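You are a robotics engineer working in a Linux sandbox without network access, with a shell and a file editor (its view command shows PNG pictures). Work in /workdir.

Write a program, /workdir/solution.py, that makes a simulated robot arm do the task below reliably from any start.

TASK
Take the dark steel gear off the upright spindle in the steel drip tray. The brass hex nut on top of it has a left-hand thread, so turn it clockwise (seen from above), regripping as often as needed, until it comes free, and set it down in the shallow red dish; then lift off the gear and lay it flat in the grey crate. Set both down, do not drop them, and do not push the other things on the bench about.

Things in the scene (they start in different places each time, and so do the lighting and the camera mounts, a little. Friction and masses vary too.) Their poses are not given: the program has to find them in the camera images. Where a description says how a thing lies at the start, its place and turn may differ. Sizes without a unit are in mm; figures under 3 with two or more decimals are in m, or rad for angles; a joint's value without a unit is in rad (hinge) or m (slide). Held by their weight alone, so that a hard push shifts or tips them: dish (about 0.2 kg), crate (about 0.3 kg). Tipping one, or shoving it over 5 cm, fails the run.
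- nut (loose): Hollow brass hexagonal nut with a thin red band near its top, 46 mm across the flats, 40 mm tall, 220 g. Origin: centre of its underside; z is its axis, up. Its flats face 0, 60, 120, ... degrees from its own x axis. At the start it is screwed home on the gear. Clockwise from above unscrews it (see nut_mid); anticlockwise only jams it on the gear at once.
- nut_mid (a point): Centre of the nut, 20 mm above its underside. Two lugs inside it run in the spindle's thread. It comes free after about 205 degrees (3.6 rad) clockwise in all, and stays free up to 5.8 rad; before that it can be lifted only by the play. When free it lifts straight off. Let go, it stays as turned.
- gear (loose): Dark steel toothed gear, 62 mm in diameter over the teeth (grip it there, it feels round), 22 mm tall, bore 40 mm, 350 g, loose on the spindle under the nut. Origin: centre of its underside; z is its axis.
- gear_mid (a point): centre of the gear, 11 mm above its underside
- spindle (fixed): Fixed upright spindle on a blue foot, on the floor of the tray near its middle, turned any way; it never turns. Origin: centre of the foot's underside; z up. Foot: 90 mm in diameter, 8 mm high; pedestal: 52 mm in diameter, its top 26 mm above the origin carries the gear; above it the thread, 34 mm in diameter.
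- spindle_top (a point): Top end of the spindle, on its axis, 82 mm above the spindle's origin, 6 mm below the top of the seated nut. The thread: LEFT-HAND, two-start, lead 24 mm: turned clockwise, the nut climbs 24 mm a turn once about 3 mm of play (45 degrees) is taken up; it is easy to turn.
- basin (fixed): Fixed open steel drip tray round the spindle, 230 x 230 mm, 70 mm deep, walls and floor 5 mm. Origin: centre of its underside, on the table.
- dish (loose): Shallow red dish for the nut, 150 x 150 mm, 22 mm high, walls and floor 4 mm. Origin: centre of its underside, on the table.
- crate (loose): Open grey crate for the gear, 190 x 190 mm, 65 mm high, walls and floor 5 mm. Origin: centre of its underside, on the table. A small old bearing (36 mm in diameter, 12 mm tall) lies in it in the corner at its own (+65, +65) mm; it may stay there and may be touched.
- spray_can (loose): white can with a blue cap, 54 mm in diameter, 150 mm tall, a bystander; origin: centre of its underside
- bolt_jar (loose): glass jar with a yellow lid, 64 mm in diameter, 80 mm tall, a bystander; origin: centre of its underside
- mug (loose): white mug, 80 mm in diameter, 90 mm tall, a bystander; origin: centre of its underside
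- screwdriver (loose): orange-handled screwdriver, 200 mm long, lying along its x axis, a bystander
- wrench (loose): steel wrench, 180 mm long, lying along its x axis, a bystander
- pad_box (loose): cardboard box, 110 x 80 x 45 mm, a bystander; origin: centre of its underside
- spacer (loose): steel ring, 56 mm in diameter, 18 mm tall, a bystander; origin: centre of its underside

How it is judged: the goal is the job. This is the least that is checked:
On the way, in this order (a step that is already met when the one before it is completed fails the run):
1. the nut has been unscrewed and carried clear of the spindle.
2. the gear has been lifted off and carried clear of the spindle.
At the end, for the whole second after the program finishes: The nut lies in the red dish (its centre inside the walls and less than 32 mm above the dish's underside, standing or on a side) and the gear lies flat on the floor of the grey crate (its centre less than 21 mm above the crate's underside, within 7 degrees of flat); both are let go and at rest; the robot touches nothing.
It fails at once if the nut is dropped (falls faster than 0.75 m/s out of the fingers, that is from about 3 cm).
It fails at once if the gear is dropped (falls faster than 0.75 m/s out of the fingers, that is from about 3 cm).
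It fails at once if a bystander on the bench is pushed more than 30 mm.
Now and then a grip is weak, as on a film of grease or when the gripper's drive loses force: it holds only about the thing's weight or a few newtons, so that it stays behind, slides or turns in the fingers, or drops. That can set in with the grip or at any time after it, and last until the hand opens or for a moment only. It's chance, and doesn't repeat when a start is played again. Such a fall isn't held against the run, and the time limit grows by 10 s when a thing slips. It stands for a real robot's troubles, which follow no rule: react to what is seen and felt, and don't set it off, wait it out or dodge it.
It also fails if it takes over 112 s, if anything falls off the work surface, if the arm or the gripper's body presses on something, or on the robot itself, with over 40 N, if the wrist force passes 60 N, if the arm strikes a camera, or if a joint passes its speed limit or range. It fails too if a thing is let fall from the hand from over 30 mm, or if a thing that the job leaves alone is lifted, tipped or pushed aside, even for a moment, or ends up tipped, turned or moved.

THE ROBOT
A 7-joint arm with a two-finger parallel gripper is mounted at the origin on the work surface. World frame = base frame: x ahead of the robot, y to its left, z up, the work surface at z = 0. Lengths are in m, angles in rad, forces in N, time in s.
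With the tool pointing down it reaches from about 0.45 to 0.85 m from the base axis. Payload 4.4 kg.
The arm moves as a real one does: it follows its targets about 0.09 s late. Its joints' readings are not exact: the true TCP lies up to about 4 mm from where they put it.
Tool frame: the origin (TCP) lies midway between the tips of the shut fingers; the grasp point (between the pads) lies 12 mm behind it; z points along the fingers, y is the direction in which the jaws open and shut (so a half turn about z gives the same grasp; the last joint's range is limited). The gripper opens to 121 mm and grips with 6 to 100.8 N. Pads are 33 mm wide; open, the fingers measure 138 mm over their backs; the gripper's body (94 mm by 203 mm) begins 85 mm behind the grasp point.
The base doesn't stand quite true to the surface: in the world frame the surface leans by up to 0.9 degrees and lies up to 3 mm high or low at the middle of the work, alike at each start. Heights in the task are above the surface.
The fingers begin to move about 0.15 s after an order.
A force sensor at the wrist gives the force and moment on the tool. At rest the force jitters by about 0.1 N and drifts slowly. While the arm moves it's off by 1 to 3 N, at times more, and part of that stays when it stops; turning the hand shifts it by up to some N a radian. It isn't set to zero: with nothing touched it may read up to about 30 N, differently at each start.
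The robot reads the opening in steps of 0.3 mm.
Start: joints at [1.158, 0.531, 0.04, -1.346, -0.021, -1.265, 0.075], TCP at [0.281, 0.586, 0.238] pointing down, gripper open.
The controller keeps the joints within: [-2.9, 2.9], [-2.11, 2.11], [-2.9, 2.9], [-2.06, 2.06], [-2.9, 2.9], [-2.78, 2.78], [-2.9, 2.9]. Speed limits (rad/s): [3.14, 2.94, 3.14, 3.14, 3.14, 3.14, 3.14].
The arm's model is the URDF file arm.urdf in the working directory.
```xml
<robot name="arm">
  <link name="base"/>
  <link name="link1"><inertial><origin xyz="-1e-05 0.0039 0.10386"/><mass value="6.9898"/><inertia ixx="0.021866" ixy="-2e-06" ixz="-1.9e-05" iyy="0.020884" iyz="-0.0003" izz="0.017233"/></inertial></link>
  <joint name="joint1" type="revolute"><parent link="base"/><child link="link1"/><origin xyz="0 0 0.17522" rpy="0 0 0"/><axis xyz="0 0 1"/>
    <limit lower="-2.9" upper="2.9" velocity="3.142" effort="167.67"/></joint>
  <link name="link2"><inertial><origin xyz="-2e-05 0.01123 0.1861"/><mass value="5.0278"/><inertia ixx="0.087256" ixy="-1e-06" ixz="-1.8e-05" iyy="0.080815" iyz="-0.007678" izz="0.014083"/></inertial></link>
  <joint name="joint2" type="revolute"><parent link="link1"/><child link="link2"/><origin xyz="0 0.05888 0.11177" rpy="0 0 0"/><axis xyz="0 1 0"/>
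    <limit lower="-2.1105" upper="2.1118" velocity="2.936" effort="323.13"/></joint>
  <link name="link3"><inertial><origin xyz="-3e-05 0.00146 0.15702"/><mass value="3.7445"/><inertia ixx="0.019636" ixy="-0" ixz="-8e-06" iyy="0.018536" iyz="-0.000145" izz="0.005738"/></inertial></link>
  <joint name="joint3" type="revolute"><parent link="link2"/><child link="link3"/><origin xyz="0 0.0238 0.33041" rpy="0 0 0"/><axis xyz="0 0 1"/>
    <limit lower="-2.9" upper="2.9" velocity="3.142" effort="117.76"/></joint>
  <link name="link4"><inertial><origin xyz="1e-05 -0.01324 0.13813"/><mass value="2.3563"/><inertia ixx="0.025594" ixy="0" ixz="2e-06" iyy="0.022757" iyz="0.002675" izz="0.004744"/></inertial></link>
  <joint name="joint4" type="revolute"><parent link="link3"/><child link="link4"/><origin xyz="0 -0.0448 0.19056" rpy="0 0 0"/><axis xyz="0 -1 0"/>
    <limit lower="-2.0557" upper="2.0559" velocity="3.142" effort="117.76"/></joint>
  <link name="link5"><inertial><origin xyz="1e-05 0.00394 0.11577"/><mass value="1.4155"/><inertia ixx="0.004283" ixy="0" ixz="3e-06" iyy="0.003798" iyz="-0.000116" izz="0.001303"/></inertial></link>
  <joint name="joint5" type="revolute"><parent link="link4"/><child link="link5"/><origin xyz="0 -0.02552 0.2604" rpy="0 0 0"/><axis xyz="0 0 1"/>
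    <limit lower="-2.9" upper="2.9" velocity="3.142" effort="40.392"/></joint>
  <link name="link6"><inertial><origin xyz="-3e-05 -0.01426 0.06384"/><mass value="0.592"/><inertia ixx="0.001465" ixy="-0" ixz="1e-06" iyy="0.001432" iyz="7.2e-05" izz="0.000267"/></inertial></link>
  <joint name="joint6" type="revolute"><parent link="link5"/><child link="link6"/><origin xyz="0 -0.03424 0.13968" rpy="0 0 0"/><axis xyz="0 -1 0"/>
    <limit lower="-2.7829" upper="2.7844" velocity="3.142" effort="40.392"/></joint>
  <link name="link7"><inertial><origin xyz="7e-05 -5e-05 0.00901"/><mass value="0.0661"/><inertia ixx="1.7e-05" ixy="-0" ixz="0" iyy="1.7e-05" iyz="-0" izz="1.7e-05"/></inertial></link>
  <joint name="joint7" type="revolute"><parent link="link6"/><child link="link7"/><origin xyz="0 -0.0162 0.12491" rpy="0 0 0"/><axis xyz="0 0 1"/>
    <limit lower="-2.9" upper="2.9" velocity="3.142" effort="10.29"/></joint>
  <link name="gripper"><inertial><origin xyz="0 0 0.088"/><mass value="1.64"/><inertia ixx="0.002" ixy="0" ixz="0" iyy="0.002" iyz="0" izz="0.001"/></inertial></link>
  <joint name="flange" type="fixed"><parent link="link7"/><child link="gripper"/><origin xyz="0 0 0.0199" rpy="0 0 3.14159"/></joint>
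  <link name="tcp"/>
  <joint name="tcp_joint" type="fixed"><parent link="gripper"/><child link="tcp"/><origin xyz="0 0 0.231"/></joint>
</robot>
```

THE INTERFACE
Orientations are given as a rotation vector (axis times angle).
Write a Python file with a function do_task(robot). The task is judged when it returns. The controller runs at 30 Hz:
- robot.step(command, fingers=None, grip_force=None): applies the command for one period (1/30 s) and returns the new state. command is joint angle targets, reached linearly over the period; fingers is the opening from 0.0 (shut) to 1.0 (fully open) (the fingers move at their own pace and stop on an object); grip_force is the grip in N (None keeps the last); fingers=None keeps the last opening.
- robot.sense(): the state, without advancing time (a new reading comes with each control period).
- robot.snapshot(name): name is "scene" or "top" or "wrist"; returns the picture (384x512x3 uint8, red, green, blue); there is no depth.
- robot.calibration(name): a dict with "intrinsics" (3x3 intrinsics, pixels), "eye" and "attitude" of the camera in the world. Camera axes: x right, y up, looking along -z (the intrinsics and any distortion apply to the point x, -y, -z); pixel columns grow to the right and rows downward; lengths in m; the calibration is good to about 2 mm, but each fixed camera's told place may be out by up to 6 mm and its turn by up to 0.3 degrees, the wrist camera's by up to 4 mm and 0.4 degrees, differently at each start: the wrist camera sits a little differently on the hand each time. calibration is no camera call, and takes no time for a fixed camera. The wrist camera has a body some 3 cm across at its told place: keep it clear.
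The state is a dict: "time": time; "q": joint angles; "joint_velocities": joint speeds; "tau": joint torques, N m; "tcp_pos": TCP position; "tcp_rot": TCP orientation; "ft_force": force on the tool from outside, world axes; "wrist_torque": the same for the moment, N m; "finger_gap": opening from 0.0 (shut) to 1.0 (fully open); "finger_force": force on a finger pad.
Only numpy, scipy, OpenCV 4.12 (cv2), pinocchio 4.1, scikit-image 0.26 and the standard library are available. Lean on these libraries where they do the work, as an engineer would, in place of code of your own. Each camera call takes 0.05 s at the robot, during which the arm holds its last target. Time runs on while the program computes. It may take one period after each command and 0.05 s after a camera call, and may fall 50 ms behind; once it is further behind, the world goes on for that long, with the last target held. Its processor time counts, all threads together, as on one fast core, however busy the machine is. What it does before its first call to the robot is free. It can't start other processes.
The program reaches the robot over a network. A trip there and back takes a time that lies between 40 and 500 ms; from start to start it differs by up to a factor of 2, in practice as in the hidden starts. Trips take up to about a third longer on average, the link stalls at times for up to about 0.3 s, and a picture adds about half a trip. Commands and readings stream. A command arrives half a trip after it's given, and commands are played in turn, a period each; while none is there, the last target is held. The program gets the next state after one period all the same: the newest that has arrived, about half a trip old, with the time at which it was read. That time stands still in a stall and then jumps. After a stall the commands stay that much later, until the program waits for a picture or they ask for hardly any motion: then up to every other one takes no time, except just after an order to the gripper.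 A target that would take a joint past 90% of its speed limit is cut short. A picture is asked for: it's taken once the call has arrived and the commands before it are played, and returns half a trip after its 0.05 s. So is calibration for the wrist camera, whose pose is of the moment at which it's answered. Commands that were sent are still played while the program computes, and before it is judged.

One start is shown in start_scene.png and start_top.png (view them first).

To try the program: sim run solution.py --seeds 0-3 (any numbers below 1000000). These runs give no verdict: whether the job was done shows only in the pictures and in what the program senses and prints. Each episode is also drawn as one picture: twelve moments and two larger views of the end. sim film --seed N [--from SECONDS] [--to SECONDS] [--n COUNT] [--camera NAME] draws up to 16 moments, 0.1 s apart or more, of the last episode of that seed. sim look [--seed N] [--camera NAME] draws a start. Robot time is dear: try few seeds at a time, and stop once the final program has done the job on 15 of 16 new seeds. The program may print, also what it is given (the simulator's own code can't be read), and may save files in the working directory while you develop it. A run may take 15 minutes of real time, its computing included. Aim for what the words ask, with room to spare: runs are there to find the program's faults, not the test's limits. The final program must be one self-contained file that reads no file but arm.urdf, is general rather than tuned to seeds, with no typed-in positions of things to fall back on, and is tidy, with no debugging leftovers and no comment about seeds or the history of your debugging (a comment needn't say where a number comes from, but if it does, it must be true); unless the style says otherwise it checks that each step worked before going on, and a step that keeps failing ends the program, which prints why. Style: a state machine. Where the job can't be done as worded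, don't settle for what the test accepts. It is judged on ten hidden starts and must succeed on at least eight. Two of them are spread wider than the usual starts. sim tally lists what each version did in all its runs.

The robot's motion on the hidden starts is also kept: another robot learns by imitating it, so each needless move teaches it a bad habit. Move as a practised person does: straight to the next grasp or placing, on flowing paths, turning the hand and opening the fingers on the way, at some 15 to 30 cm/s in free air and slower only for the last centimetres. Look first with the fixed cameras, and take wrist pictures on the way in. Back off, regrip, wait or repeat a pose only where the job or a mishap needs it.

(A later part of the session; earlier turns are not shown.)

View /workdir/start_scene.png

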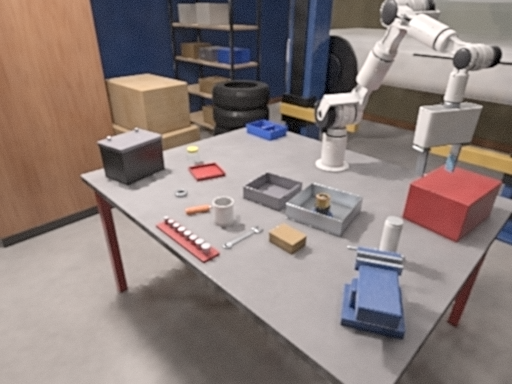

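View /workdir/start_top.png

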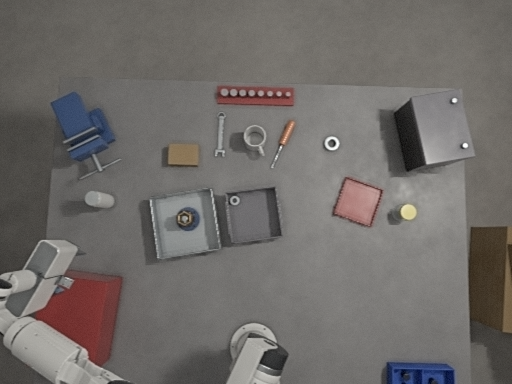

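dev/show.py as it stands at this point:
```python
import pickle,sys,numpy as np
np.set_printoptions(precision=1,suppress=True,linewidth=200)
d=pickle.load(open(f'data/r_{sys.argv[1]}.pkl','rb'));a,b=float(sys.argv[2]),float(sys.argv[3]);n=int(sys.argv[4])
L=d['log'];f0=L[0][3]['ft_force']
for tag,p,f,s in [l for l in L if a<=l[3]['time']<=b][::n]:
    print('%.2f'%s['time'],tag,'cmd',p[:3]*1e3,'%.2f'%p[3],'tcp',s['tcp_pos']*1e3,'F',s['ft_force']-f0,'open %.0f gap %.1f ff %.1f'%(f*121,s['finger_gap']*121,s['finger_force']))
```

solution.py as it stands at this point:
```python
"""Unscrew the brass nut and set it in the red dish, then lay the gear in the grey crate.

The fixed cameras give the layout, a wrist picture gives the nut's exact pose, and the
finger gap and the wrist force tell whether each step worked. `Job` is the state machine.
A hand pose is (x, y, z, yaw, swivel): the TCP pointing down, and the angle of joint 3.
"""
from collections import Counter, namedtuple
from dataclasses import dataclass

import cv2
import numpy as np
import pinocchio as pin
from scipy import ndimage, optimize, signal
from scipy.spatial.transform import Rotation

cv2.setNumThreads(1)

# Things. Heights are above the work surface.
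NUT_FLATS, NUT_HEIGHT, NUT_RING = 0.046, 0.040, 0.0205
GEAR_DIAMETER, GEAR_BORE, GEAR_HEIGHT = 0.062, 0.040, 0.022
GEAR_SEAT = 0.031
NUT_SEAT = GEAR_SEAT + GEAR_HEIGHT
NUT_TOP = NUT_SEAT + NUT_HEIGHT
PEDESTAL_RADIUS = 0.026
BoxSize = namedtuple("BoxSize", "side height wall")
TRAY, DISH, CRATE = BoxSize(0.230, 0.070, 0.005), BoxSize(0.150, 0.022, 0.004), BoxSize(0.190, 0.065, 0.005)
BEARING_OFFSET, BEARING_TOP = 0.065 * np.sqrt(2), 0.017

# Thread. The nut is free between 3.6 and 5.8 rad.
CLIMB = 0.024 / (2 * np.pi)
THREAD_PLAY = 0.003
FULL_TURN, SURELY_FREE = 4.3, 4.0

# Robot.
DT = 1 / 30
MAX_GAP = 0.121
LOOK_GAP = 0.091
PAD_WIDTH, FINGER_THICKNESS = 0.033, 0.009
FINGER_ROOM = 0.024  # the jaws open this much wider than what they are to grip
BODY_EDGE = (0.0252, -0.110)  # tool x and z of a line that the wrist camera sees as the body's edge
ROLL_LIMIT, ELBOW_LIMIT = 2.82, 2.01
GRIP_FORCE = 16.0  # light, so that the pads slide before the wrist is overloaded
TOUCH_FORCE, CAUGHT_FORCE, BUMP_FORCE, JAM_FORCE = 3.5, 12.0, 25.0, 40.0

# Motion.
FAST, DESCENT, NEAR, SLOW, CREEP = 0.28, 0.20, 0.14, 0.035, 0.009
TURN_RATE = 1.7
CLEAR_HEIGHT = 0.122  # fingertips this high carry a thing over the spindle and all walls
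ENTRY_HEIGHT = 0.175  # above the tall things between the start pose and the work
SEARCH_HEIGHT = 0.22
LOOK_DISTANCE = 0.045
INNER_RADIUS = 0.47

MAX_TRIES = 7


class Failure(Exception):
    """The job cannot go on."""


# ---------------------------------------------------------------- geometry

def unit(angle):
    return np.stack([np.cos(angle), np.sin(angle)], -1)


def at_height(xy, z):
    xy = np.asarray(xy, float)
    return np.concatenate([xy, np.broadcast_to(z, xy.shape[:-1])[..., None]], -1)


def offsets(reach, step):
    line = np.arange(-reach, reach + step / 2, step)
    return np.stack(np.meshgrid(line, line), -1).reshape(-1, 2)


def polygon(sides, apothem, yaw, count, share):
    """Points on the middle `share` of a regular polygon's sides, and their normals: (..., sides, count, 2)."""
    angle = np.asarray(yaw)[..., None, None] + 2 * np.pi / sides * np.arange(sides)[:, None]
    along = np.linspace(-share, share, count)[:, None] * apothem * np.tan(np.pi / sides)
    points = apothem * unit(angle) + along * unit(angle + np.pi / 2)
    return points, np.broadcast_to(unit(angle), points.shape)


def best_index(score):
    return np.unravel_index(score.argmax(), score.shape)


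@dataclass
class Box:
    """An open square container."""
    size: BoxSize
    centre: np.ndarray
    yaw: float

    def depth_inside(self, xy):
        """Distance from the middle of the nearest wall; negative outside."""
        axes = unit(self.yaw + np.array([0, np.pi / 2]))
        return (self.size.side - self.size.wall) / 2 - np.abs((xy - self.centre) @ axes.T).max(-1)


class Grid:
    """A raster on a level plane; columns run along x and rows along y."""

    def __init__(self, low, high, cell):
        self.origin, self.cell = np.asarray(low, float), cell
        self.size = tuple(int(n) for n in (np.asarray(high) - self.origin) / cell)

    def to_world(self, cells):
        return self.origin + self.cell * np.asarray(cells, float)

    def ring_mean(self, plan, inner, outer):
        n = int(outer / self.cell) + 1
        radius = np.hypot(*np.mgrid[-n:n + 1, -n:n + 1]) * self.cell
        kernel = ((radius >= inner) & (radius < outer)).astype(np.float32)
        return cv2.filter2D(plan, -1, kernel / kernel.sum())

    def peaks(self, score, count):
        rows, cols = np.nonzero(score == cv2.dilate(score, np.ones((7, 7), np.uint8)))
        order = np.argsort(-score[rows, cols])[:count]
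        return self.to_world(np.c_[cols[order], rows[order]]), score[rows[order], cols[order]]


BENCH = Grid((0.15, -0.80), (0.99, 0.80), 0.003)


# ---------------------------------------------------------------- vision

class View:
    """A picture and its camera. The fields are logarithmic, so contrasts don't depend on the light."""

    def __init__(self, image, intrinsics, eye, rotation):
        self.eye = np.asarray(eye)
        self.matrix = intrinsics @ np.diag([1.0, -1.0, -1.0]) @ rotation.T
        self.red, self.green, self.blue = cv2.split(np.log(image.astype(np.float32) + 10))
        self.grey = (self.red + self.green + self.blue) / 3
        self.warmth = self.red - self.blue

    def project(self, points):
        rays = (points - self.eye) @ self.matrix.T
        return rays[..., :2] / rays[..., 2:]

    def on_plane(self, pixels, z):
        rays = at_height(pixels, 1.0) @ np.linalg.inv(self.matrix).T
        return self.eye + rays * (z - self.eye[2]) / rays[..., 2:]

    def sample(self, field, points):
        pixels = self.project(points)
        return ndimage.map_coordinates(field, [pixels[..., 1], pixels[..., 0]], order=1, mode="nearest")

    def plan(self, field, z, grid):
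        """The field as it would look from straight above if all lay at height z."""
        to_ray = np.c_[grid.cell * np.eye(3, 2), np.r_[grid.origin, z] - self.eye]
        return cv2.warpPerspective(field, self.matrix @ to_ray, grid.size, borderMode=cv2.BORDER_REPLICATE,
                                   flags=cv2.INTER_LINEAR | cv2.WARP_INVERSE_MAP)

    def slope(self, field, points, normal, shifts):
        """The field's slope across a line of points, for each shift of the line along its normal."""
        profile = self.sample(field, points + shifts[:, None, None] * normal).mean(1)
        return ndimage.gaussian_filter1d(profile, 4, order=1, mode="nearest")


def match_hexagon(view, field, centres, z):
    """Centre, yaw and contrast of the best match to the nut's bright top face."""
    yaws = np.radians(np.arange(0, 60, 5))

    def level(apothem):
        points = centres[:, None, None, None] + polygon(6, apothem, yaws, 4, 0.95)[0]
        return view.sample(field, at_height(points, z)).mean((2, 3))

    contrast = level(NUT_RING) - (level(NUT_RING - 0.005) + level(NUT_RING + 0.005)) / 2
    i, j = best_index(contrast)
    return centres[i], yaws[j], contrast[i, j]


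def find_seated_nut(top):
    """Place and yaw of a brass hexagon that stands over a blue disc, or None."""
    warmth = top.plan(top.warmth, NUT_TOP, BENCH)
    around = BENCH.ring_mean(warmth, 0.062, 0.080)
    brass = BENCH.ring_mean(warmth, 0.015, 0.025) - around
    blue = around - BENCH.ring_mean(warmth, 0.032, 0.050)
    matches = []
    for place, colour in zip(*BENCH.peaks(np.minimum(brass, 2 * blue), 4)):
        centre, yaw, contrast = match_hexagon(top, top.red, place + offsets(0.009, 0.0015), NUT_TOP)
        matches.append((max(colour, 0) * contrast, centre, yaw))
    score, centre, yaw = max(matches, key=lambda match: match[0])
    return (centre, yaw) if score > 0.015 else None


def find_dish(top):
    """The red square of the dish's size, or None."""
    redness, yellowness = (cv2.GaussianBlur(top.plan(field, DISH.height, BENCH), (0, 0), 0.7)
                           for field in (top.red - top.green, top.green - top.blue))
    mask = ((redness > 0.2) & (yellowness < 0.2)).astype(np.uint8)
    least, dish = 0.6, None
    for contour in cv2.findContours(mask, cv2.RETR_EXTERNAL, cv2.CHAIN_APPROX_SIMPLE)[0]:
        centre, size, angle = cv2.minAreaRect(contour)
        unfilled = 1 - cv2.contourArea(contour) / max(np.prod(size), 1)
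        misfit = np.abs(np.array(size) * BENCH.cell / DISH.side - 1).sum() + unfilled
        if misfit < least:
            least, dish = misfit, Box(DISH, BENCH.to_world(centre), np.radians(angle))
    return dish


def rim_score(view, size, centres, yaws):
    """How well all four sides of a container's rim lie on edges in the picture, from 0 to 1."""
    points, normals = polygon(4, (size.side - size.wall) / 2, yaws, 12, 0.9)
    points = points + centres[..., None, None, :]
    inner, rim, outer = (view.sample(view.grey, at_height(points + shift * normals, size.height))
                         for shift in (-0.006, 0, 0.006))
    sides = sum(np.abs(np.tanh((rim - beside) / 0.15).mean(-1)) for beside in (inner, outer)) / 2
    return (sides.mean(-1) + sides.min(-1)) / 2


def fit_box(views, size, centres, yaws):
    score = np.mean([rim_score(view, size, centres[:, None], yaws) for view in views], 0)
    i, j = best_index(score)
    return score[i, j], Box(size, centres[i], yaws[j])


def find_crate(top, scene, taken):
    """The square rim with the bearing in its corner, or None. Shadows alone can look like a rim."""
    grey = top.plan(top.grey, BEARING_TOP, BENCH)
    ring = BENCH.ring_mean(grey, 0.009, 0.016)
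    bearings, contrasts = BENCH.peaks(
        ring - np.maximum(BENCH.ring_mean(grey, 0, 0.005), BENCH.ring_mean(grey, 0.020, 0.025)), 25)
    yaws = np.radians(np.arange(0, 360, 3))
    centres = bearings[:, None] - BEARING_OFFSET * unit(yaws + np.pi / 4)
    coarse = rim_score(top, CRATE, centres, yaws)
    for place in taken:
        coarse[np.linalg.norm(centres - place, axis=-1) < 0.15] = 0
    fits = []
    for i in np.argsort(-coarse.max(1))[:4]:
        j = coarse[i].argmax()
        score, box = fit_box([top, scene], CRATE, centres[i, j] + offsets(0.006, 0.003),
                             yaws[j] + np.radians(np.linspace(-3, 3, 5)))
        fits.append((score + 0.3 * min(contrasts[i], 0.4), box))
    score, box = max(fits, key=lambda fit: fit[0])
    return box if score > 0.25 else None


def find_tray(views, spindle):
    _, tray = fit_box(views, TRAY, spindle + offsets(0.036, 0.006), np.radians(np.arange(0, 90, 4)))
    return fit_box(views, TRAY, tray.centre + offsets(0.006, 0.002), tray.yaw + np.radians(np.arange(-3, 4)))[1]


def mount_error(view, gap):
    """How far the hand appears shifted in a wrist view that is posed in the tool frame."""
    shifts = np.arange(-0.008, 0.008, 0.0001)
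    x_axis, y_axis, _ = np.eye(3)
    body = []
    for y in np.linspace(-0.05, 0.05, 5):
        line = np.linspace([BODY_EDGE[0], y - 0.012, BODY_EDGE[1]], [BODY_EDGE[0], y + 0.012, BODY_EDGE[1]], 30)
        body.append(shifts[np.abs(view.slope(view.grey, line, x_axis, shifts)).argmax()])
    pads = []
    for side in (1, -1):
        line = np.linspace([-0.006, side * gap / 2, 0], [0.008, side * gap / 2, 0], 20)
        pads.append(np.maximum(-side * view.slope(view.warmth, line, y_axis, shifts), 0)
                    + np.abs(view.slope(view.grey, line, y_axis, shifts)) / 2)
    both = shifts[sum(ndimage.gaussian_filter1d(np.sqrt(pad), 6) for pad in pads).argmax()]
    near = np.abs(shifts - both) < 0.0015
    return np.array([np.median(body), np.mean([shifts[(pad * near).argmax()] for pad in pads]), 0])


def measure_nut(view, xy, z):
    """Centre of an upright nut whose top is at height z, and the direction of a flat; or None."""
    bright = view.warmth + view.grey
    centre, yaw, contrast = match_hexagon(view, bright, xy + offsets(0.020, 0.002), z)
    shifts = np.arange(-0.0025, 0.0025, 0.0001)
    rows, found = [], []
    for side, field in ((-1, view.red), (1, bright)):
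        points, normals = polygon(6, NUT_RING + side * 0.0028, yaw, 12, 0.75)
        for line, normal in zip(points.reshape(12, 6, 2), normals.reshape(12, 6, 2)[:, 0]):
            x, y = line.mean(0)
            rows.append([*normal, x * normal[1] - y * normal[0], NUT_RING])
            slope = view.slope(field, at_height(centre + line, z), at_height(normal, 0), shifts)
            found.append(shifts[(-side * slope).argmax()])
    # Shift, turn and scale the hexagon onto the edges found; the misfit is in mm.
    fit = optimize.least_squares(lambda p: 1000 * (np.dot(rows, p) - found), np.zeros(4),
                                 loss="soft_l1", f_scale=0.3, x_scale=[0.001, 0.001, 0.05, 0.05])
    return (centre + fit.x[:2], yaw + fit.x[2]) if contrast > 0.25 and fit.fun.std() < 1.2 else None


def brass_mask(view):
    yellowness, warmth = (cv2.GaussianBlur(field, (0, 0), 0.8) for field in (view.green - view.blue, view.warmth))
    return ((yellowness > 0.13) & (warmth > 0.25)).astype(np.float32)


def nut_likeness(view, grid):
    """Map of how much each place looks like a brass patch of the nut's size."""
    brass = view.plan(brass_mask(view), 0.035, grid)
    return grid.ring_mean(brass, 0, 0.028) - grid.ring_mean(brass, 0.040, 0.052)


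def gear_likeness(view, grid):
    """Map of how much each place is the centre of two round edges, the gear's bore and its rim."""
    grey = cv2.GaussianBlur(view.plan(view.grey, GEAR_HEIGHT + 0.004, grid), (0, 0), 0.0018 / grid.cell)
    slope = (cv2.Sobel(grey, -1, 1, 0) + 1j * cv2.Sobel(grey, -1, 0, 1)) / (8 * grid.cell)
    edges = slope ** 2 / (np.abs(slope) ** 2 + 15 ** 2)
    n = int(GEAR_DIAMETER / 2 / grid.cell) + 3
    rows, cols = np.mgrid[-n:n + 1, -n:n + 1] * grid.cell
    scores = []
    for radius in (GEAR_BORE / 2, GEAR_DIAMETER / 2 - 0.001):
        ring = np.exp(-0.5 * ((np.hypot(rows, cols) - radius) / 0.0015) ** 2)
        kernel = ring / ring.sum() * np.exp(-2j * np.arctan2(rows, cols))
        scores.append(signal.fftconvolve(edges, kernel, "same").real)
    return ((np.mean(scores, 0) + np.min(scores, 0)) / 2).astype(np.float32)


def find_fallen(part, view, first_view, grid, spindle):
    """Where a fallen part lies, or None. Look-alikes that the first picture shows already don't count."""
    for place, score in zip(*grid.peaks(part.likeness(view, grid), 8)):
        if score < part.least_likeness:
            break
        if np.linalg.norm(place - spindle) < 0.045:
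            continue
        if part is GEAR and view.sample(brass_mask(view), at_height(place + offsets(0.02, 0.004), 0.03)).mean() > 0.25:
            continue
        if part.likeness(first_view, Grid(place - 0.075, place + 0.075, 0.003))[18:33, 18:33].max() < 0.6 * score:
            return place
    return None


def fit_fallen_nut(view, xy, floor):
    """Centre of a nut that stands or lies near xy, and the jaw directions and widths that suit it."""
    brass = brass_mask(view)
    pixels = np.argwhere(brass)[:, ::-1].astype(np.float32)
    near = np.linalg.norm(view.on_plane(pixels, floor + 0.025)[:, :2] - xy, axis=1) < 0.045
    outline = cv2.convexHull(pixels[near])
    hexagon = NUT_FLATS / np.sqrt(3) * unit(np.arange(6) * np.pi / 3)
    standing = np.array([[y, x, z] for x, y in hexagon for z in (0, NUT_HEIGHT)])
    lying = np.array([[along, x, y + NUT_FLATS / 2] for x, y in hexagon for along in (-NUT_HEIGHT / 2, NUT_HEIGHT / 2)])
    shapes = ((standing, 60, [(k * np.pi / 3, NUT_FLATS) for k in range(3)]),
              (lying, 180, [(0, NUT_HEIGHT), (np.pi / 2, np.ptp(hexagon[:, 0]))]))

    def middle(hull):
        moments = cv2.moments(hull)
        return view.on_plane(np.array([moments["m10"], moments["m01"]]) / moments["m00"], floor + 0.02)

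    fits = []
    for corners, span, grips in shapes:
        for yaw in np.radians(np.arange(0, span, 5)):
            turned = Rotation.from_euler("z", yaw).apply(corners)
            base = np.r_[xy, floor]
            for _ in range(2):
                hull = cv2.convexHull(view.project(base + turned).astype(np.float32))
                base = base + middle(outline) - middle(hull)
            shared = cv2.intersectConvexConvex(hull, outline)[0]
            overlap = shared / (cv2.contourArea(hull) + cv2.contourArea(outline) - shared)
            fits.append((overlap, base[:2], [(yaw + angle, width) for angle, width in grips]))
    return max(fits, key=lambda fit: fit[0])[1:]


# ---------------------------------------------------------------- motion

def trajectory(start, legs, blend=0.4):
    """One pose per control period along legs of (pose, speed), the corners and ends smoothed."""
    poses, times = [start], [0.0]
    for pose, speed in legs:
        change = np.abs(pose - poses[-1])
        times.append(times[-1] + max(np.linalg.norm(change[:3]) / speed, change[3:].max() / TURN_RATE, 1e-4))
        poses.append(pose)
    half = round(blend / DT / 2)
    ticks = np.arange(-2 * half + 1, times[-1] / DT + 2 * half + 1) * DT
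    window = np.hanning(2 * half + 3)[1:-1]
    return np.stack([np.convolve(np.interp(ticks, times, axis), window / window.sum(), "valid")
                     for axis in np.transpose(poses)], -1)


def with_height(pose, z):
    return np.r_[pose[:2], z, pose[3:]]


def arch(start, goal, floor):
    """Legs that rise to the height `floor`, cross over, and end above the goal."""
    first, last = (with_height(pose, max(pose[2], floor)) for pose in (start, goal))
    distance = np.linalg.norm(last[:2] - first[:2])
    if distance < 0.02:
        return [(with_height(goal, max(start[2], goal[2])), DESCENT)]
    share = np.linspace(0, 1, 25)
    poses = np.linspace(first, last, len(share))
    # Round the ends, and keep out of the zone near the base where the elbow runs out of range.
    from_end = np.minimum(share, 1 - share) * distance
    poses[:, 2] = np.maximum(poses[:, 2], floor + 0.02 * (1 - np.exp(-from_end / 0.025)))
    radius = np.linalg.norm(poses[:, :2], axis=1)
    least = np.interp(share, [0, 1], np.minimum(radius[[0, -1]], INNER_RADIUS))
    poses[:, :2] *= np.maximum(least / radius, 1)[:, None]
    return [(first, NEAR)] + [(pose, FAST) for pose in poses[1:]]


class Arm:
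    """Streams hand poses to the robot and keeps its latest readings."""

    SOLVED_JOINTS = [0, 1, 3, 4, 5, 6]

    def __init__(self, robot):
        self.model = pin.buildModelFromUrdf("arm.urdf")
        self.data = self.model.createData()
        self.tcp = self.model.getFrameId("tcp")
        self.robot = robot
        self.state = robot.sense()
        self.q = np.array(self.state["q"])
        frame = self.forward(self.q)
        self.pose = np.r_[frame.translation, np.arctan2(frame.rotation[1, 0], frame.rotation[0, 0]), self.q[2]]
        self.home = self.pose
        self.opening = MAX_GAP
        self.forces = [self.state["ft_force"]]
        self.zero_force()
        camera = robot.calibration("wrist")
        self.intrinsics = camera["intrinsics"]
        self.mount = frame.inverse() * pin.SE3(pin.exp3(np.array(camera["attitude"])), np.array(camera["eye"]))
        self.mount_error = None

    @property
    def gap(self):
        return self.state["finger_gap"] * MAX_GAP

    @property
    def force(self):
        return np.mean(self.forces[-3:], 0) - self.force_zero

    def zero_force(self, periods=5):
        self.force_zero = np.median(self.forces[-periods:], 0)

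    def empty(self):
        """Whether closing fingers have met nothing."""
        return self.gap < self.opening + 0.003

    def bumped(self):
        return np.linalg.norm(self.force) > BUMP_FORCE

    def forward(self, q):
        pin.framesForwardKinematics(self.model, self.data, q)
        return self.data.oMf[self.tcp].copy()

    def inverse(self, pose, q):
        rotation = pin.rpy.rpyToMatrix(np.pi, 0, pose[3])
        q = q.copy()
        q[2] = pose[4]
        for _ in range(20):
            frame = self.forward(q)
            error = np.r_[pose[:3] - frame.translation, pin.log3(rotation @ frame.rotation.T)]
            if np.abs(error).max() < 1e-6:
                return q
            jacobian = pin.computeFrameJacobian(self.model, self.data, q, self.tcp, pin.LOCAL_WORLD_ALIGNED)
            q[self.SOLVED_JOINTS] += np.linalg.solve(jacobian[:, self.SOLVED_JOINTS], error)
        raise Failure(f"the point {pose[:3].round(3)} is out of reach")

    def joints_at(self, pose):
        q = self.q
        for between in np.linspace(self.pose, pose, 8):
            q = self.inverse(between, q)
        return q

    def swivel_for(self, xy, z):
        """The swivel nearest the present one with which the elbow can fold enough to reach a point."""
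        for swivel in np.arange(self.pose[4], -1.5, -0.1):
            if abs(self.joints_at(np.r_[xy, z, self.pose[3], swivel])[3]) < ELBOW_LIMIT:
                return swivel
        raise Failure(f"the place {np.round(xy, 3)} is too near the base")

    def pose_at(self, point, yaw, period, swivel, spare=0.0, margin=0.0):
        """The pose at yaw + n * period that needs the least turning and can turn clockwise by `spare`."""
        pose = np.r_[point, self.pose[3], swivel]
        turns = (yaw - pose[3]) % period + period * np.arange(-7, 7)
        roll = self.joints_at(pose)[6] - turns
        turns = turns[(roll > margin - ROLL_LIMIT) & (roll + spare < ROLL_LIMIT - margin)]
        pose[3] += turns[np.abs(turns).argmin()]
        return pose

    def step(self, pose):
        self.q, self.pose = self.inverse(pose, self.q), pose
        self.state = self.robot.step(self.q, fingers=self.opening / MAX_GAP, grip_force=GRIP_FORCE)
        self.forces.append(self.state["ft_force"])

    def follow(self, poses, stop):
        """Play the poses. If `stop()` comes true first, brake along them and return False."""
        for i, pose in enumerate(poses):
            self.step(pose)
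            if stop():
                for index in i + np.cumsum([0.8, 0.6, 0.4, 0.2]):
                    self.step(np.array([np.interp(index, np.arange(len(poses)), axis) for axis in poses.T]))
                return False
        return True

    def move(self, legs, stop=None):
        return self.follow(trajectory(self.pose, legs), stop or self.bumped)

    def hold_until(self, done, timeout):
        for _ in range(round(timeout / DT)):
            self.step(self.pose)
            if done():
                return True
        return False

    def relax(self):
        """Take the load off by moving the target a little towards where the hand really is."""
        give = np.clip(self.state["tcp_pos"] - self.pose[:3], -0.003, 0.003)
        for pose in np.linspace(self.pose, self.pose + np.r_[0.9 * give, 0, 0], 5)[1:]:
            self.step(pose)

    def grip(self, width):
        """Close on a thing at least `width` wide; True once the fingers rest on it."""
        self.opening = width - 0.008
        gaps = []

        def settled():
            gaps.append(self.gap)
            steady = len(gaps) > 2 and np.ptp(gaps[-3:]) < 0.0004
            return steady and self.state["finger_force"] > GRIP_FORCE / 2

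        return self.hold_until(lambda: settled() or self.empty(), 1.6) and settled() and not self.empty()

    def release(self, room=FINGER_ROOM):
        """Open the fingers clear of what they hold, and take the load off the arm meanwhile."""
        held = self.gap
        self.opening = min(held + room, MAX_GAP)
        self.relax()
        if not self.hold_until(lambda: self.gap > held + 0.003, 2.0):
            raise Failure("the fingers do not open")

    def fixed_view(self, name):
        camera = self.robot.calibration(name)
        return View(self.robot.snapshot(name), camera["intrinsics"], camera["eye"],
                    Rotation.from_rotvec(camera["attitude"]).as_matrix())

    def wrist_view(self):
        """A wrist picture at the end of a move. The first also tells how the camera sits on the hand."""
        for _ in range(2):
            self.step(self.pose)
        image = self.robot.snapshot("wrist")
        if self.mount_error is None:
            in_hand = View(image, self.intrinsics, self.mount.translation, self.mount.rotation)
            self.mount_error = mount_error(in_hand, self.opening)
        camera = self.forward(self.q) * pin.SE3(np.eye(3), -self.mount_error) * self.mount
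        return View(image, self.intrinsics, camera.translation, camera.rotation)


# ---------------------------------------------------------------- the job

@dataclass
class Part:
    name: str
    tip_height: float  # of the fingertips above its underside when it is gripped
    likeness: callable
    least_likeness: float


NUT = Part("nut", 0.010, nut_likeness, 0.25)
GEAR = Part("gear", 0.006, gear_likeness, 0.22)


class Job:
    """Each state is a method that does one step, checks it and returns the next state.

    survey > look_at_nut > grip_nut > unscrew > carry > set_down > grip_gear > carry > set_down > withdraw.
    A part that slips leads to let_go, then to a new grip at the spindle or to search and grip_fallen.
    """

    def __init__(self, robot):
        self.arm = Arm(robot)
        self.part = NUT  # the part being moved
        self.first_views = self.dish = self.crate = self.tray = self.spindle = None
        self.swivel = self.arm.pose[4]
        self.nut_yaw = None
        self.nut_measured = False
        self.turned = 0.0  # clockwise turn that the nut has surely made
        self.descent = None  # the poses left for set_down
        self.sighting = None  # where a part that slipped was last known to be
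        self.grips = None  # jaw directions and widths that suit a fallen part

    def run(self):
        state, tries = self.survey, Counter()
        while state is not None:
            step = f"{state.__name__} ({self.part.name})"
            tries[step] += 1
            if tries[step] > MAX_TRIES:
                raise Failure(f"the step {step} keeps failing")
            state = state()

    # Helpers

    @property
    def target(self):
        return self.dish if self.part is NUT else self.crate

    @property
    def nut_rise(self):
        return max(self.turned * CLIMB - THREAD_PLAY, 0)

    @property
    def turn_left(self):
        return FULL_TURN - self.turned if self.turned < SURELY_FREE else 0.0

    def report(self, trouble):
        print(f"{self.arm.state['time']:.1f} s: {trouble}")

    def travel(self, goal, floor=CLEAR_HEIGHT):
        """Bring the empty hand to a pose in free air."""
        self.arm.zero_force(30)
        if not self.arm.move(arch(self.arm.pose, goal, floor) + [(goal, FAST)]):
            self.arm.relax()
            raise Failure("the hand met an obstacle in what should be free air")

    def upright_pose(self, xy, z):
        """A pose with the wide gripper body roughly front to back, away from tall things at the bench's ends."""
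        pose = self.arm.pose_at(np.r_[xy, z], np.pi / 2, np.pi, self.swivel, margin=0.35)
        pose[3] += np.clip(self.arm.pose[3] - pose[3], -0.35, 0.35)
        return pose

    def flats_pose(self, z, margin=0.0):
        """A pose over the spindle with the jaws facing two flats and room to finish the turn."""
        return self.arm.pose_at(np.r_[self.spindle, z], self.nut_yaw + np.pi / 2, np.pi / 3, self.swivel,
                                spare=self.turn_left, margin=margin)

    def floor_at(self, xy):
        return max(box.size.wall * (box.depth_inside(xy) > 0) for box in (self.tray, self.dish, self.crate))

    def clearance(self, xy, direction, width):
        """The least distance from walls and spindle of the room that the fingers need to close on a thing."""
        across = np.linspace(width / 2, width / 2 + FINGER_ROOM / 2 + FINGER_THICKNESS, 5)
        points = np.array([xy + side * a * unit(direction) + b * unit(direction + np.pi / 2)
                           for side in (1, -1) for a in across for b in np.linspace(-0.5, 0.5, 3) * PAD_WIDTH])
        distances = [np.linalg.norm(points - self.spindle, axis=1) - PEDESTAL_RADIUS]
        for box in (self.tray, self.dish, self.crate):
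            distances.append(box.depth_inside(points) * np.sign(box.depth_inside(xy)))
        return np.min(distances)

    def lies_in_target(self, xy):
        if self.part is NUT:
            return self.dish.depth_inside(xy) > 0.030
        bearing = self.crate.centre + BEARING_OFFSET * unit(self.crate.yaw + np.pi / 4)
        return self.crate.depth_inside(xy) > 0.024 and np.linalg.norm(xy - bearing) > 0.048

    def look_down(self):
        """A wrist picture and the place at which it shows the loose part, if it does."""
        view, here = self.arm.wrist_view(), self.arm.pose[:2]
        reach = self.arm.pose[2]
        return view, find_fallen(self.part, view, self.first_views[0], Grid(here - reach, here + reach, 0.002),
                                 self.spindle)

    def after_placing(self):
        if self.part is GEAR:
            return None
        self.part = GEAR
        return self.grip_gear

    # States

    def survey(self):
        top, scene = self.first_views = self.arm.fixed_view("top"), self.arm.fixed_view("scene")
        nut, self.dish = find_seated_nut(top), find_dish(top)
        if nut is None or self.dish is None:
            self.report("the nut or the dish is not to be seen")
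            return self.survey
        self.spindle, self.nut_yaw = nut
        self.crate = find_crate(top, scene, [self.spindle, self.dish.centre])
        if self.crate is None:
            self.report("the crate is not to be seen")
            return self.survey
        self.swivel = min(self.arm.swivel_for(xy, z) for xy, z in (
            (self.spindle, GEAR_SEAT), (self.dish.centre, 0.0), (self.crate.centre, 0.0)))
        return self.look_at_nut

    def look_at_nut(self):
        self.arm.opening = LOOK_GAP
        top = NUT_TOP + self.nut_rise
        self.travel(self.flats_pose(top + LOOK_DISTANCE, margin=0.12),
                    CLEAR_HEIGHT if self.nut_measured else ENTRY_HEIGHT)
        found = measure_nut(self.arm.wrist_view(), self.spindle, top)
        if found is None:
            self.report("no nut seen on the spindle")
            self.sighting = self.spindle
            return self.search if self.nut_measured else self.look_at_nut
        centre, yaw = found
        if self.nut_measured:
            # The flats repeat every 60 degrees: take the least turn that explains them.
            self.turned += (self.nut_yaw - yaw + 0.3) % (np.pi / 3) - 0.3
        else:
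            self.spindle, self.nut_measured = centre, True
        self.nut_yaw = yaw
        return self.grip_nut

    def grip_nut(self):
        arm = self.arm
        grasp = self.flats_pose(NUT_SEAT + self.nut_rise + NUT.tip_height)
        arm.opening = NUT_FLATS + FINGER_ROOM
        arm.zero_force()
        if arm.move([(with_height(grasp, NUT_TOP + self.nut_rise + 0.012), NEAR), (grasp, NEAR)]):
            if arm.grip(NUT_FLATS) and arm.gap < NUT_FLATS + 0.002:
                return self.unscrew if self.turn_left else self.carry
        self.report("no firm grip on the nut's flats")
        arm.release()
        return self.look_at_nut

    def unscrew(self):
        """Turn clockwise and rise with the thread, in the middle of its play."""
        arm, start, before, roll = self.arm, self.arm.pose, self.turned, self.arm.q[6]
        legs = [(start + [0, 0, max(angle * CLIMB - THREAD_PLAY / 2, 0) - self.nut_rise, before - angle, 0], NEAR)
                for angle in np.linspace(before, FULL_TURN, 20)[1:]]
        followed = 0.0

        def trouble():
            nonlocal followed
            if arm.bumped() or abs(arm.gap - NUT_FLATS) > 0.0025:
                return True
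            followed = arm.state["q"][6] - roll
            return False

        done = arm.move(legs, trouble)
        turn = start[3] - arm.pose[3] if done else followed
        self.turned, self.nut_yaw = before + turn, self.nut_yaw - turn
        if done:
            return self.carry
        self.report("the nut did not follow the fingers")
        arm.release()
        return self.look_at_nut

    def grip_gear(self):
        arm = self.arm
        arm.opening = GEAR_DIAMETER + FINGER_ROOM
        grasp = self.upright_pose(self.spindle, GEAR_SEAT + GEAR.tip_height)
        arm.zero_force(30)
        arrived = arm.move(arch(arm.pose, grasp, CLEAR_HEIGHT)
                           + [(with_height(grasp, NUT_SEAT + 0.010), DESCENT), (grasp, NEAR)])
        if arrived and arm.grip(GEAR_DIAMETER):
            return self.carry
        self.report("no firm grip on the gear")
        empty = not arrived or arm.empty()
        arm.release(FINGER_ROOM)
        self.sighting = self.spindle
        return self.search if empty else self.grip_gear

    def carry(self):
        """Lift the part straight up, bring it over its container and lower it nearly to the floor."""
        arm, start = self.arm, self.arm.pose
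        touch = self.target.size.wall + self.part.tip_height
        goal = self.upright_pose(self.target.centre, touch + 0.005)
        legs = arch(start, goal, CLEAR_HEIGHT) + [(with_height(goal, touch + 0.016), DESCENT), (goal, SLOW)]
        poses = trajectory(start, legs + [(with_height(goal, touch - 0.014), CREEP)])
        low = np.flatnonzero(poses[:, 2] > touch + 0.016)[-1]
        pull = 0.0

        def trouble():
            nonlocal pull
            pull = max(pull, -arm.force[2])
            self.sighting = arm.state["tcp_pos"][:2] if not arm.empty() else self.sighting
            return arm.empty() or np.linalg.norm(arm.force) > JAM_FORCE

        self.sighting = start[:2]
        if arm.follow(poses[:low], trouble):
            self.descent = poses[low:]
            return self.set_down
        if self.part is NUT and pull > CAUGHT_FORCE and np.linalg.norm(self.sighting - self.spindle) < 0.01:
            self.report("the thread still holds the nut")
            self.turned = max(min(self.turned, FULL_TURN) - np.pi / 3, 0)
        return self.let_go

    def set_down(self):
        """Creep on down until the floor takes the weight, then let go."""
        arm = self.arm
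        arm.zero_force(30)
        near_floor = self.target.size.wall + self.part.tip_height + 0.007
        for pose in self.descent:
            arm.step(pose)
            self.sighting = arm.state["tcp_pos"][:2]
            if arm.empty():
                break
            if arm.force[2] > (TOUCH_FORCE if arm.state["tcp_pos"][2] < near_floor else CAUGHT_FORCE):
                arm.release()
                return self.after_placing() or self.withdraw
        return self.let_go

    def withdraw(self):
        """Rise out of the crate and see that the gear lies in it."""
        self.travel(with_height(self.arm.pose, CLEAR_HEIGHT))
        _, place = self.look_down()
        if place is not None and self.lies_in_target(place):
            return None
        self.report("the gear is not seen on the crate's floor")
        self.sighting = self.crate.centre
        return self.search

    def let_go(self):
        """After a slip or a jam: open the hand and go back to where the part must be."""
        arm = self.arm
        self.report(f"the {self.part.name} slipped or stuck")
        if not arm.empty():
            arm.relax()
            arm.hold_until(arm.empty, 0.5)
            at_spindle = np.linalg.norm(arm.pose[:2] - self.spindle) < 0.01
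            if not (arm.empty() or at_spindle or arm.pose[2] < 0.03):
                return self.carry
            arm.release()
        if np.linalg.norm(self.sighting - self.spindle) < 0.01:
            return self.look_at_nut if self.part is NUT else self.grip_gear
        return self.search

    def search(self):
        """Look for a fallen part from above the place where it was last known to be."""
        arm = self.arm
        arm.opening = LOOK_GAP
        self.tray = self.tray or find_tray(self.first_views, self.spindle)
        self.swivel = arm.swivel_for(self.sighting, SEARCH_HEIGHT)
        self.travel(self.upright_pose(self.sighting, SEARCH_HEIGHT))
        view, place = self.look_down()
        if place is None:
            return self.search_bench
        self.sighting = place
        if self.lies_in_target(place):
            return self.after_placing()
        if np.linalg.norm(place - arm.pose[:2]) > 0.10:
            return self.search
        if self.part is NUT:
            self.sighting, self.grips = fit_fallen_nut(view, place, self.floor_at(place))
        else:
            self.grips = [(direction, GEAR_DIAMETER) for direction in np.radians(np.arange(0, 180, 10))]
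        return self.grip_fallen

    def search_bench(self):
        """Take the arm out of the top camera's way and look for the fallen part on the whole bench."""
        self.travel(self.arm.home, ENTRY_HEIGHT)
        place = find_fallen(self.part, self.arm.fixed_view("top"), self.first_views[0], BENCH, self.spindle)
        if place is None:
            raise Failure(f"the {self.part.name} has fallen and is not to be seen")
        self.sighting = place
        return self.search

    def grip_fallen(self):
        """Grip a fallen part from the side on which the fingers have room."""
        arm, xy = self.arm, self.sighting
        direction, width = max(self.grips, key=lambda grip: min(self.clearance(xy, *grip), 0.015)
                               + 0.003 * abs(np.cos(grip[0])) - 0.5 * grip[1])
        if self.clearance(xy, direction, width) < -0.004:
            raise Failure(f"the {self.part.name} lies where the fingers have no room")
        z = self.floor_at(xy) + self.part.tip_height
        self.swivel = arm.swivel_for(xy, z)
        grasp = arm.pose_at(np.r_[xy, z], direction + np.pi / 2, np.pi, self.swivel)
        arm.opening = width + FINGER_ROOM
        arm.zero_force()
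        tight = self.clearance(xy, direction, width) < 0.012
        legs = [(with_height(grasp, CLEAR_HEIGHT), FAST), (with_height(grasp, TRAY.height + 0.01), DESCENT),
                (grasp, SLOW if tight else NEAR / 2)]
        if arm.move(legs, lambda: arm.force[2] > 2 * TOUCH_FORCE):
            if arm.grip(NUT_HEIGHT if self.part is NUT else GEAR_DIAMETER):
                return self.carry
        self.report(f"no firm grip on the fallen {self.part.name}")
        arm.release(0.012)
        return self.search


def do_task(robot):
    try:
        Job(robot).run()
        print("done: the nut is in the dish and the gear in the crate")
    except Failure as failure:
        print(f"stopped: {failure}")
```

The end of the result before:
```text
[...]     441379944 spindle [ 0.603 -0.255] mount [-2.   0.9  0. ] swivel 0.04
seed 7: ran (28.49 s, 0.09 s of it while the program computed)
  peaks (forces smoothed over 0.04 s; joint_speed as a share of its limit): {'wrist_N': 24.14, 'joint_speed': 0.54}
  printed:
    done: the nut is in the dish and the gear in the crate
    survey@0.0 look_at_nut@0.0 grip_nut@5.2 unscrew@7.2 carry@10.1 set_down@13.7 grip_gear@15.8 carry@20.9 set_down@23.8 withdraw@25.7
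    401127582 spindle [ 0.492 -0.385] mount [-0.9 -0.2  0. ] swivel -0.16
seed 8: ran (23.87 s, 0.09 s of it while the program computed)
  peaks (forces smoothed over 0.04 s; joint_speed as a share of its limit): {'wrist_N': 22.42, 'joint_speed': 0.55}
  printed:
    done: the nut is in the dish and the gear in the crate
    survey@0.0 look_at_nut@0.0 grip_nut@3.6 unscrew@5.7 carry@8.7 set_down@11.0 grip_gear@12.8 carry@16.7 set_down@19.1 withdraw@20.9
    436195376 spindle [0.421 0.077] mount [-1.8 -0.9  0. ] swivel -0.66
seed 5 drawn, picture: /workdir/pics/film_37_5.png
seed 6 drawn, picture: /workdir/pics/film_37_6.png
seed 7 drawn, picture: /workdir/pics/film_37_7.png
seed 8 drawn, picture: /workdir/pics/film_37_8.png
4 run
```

```bash
cd /workdir; cat > dev/sum.py <<'E'
import pickle,sys,numpy as np,itertools
np.set_printoptions(precision=1,suppress=True,linewidth=200)
for k in sys.argv[1:]:
    d=pickle.load(open(f'data/r_{k}.pkl','rb'));L=d['log'];f0=L[0][3]['ft_force'];o=[]
    for tag,g in itertools.groupby(L,lambda l:l[0]):
        g=list(g);F=np.array([l[3]['ft_force']-f0 for l in g]);x='%s %.0f'%(tag,np.linalg.norm(F,axis=1).max())
        if tag=='set_down':
            t=[l for l in g if l[3]['ft_force'][2]-f0[2]>2];x+=' touch@%.1f cmd %.1f'%(t[0][3]['tcp_pos'][2]*1e3,min(l[1][2] for l in g)*1e3) if t else ' NOTOUCH'
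        o.append(x)
    Q=np.array([l[3]['q'] for l in L]);print(k,' | '.join(o),'q4 %.2f q7 %.2f %.2f'%(Q[:,3].min(),Q[:,6].min(),Q[:,6].max()))
E
python3 dev/sum.py 414232118 441379944 401127582 436195376; python3 dev/show.py 441379944 22 24.2 2
```

View /workdir/pics/film_37_6.png

```text
414232118 look_at_nut 5 | grip_nut 6 | unscrew 5 | carry 5 | set_down 22 touch@14.5 cmd 10.5 | grip_gear 4 | carry 6 | set_down 25 touch@9.9 cmd 6.6 | withdraw 3 q4 -1.90 q7 -2.15 2.67
441379944 look_at_nut 4 | grip_nut 4 | unscrew 6 | carry 7 | set_down 22 touch@13.4 cmd 8.9 | grip_gear 6 | carry 7 | set_down 25 touch@9.4 cmd 5.1 | withdraw 3 q4 -1.88 q7 -2.51 2.65
401127582 look_at_nut 5 | grip_nut 5 | unscrew 6 | carry 8 | set_down 22 touch@13.7 cmd 8.5 | grip_gear 4 | carry 6 | set_down 25 touch@10.1 cmd 6.5 | withdraw 4 q4 -2.01 q7 -2.32 2.42
436195376 look_at_nut 5 | grip_nut 4 | unscrew 5 | carry 5 | set_down 19 touch@16.1 cmd 11.0 | grip_gear 5 | carry 9 | set_down 23 touch@11.4 cmd 7.2 | withdraw 3 q4 -2.00 q7 -2.52 2.25
22.01 set_down cmd [525.9 394.9  14.4] -1.92 tcp [525.  394.6  28.3] F [-0.5  0.1 -4.5] open 54 gap 62.3 ff 16.0
22.07 set_down cmd [525.9 394.9  13.8] -1.92 tcp [525.1 394.6  23.3] F [-0.7 -0.8 -4.4] open 54 gap 62.3 ff 16.0
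22.13 set_down cmd [525.9 394.9  13.2] -1.92 tcp [525.5 394.8  21. ] F [-0.5 -0.9 -3.8] open 54 gap 62.3 ff 16.0
22.21 set_down cmd [525.9 394.9  12.6] -1.92 tcp [526.  395.1  19.2] F [-0.2 -0.4 -2.8] open 54 gap 62.3 ff 16.0
22.27 set_down cmd [525.9 394.9  12. ] -1.92 tcp [526.3 395.3  18. ] F [-0.9 -0.8 -3. ] open 54 gap 62.3 ff 16.0
22.34 set_down cmd [525.9 394.9  11.4] -1.92 tcp [526.3 395.3  16.7] F [-1.2 -0.8 -3.1] open 54 gap 62.3 ff 16.0
22.39 set_down cmd [525.9 394.9  10.8] -1.92 tcp [526.2 395.2  15.9] F [-0.2 -0.9 -3.7] open 54 gap 62.3 ff 16.0
22.45 set_down cmd [525.9 394.9  10.2] -1.92 tcp [526.1 395.1  15.1] F [-0.6 -0.6 -3.4] open 54 gap 62.3 ff 16.0
22.54 set_down cmd [525.9 394.9   9.6] -1.92 tcp [526.1 395.1  14.1] F [-0.4 -0.4 -3.1] open 54 gap 62.3 ff 16.0
22.61 set_down cmd [525.9 394.9   9. ] -1.92 tcp [526.1 395.1  13.4] F [-0.3 -0.6 -3. ] open 54 gap 62.3 ff 16.0
22.68 set_down cmd [525.9 394.9   8.4] -1.92 tcp [526.  395.   12.8] F [-0.4 -0.2 -3.4] open 54 gap 62.3 ff 16.0
22.73 set_down cmd [525.9 394.9   7.8] -1.92 tcp [526.  395.   12.2] F [-0.4 -0.2 -3.3] open 54 gap 62.3 ff 16.0
22.81 set_down cmd [525.9 394.9   7.2] -1.92 tcp [526.  395.   11.4] F [-0.2 -0.5 -3.2] open 54 gap 62.3 ff 16.0
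22.88 set_down cmd [525.9 394.9   6.6] -1.92 tcp [525.9 395.   10.8] F [-0.3 -0.2 -3.1] open 54 gap 62.3 ff 16.0
22.93 set_down cmd [525.9 394.9   6. ] -1.92 tcp [525.9 395.   10.2] F [-0.4 -0.4 -3.1] open 54 gap 62.3 ff 16.0
23.00 set_down cmd [525.9 394.9   5.4] -1.92 tcp [525.9 395.    9.6] F [-0.1 -0.3 -2.8] open 54 gap 62.3 ff 16.0
23.07 set_down cmd [525.9 394.9   5.8] -1.92 tcp [525.9 395.    9.4] F [-3.  -1.1  9. ] open 86 gap 62.3 ff 16.0
23.12 set_down cmd [525.9 394.9   7.2] -1.92 tcp [525.9 395.    9.4] F [-3.9 -1.5 10.6] open 86 gap 62.3 ff 16.0
23.18 set_down cmd [525.9 394.9   7.8] -1.92 tcp [526.  395.    9.3] F [-5.1 -2.1 15.3] open 86 gap 62.3 ff 16.0
23.24 set_down cmd [525.9 394.9   7.8] -1.92 tcp [526.  395.    9.3] F [-6.5 -2.6 20.7] open 86 gap 62.3 ff 16.0
23.33 set_down cmd [525.9 394.9   7.8] -1.92 tcp [526.  395.    9.1] F [-7.8 -2.7 22. ] open 86 gap 62.3 ff 16.0
23.40 set_down cmd [525.9 394.9   7.8] -1.92 tcp [526.  395.1   8.7] F [-8.7 -1.9 22.8] open 86 gap 62.3 ff 16.0
23.48 set_down cmd [525.9 394.9   7.8] -1.92 tcp [526.1 395.3   8.1] F [-8.6 -0.8 23.2] open 86 gap 62.3 ff 16.0
23.52 set_down cmd [525.9 394.9   7.8] -1.92 tcp [526.1 395.3   8.1] F [-8.7 -0.8 21.9] open 86 gap 62.3 ff 16.0
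23.61 set_down cmd [525.9 394.9   7.8] -1.92 tcp [526.4 395.3   8.2] F [ 0.1 -1.3  0.7] open 86 gap 65.9 ff 0.0
23.66 withdraw cmd [525.9 394.9   8.1] -1.92 tcp [526.5 395.3   8.2] F [-0.1 -0.9  0.3] open 86 gap 72.6 ff 0.0
23.72 withdraw cmd [525.9 394.9   9.9] -1.92 tcp [526.5 395.2   8.2] F [-0.5 -0.8  0.4] open 86 gap 81.1 ff 0.0
23.74 withdraw cmd [525.9 394.9  14.7] -1.92 tcp [526.4 395.2   8.2] F [-0.3 -0.8  0.1] open 86 gap 83.2 ff 0.0
23.81 withdraw cmd [525.9 394.9  23.2] -1.92 tcp [526.4 395.2   8.1] F [-0.4 -0.6  0.2] open 86 gap 85.6 ff 0.0
23.94 withdraw cmd [525.9 394.9  34.8] -1.92 tcp [526.2 395.1   7.9] F [-0.1 -0.7  0. ] open 86 gap 86.3 ff 0.0
24.01 withdraw cmd [525.9 394.9  47.8] -1.92 tcp [526.2 395.    7.9] F [-0.1 -0.6  0.1] open 86 gap 86.3 ff 0.0
24.07 withdraw cmd [525.9 394.9  61.2] -1.92 tcp [526.2 395.    7.9] F [-0.3 -0.7  0.4] open 86 gap 86.3 ff 0.0
24.09 withdraw cmd [525.9 394.9  74.5] -1.92 tcp [526.2 395.    7.9] F [-0.3 -0.9 -0. ] open 86 gap 86.3 ff 0.0
```

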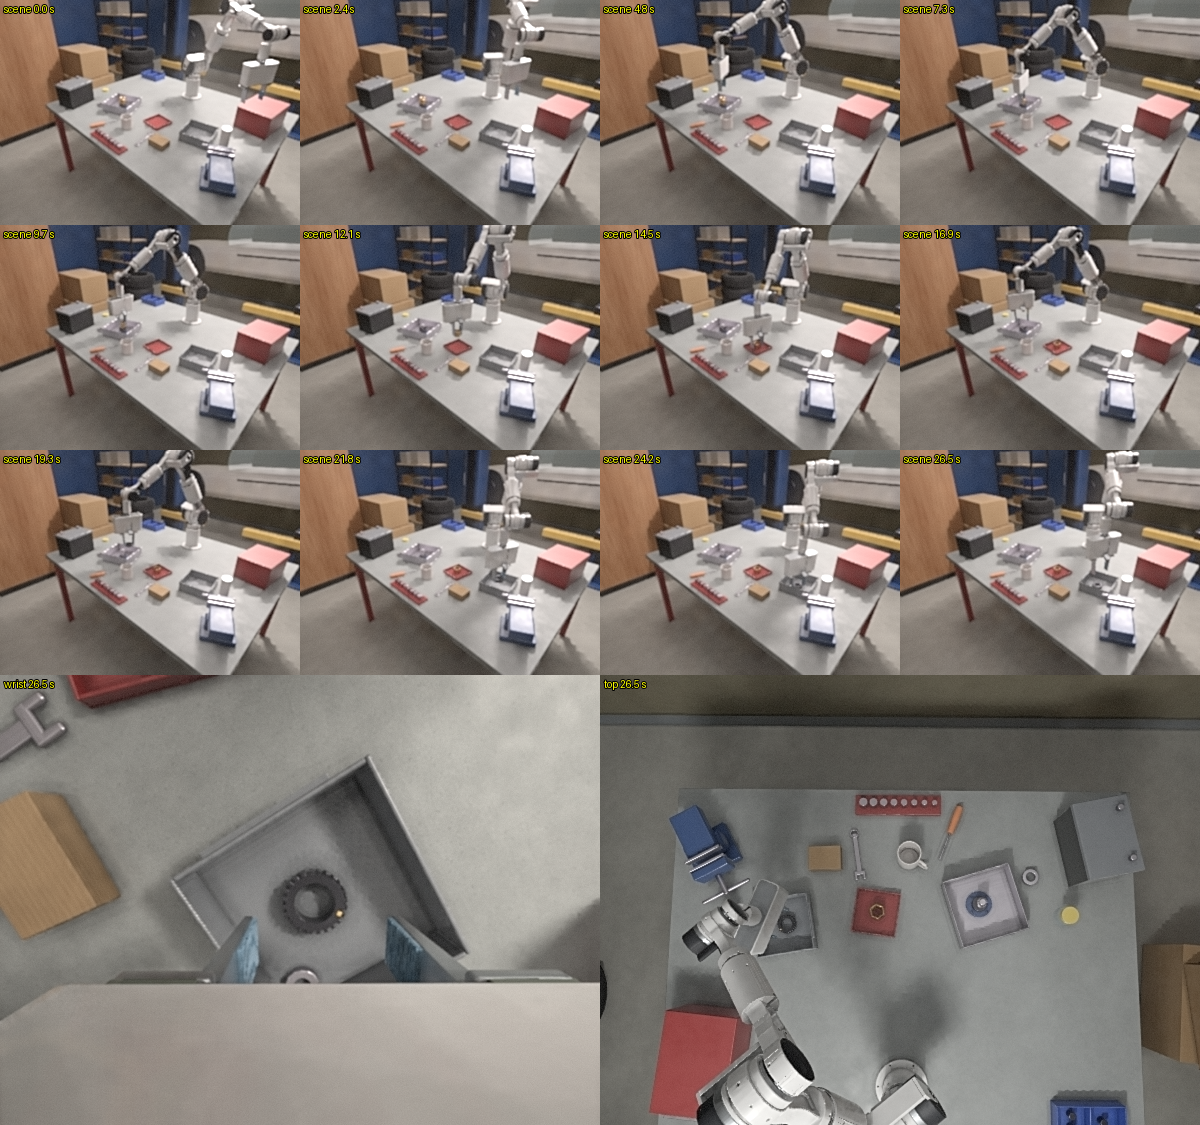

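```bash
cd /workdir; sed -i 's/np.clip(self.arm.pose\[3\] - pose\[3\], -0.35, 0.35)/np.clip(self.arm.pose[3] - pose[3], -0.15, 0.15)/; s/np.pi, self.swivel, margin=0.35)/np.pi, self.swivel, margin=0.15)/' solution.py
cat > dev/inj1.py <<'E'

_st={}
def _inject(s,q,f,g):
    j=s.job
    if s.tag=='carry':
        n=_st.setdefault(j.part.name,[0])
        if n[0]==0 and np.linalg.norm(j.arm.pose[:2]-j.spindle)>.16: n[0]=1
        if 0<n[0]<7: n[0]+=1;f=f+.12
    return q,f,g
E
cat solution.py dev/inj1.py dev/wrap.py > e1.py && sim run e1.py --seeds 7
```

```text
seed 7: ran (39.59 s, 0.13 s of it while the program computed)
  peaks (forces smoothed over 0.04 s; joint_speed as a share of its limit): {'wrist_N': 24.26, 'joint_speed': 0.54}
  printed:
    12.2 s: the nut slipped or stuck
    28.7 s: the gear slipped or stuck
    done: the nut is in the dish and the gear in the crate
    survey@0.0 look_at_nut@0.0 grip_nut@5.2 unscrew@7.2 carry@10.1 let_go@12.2 search@12.2 grip_fallen@13.4 carry@16.5 set_down@19.7 grip_gear@21.4 carry@26.4 let_go@28.7 search@28.7 grip_fallen@29.7 carry@32.7 set_down@35.1 withdraw@36.8
    401127582 spindle [ 0.492 -0.385] mount [-0.9 -0.2  0. ] swivel -0.16
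seed 7 drawn, picture: /workdir/pics/film_38_7.png
1 run
```

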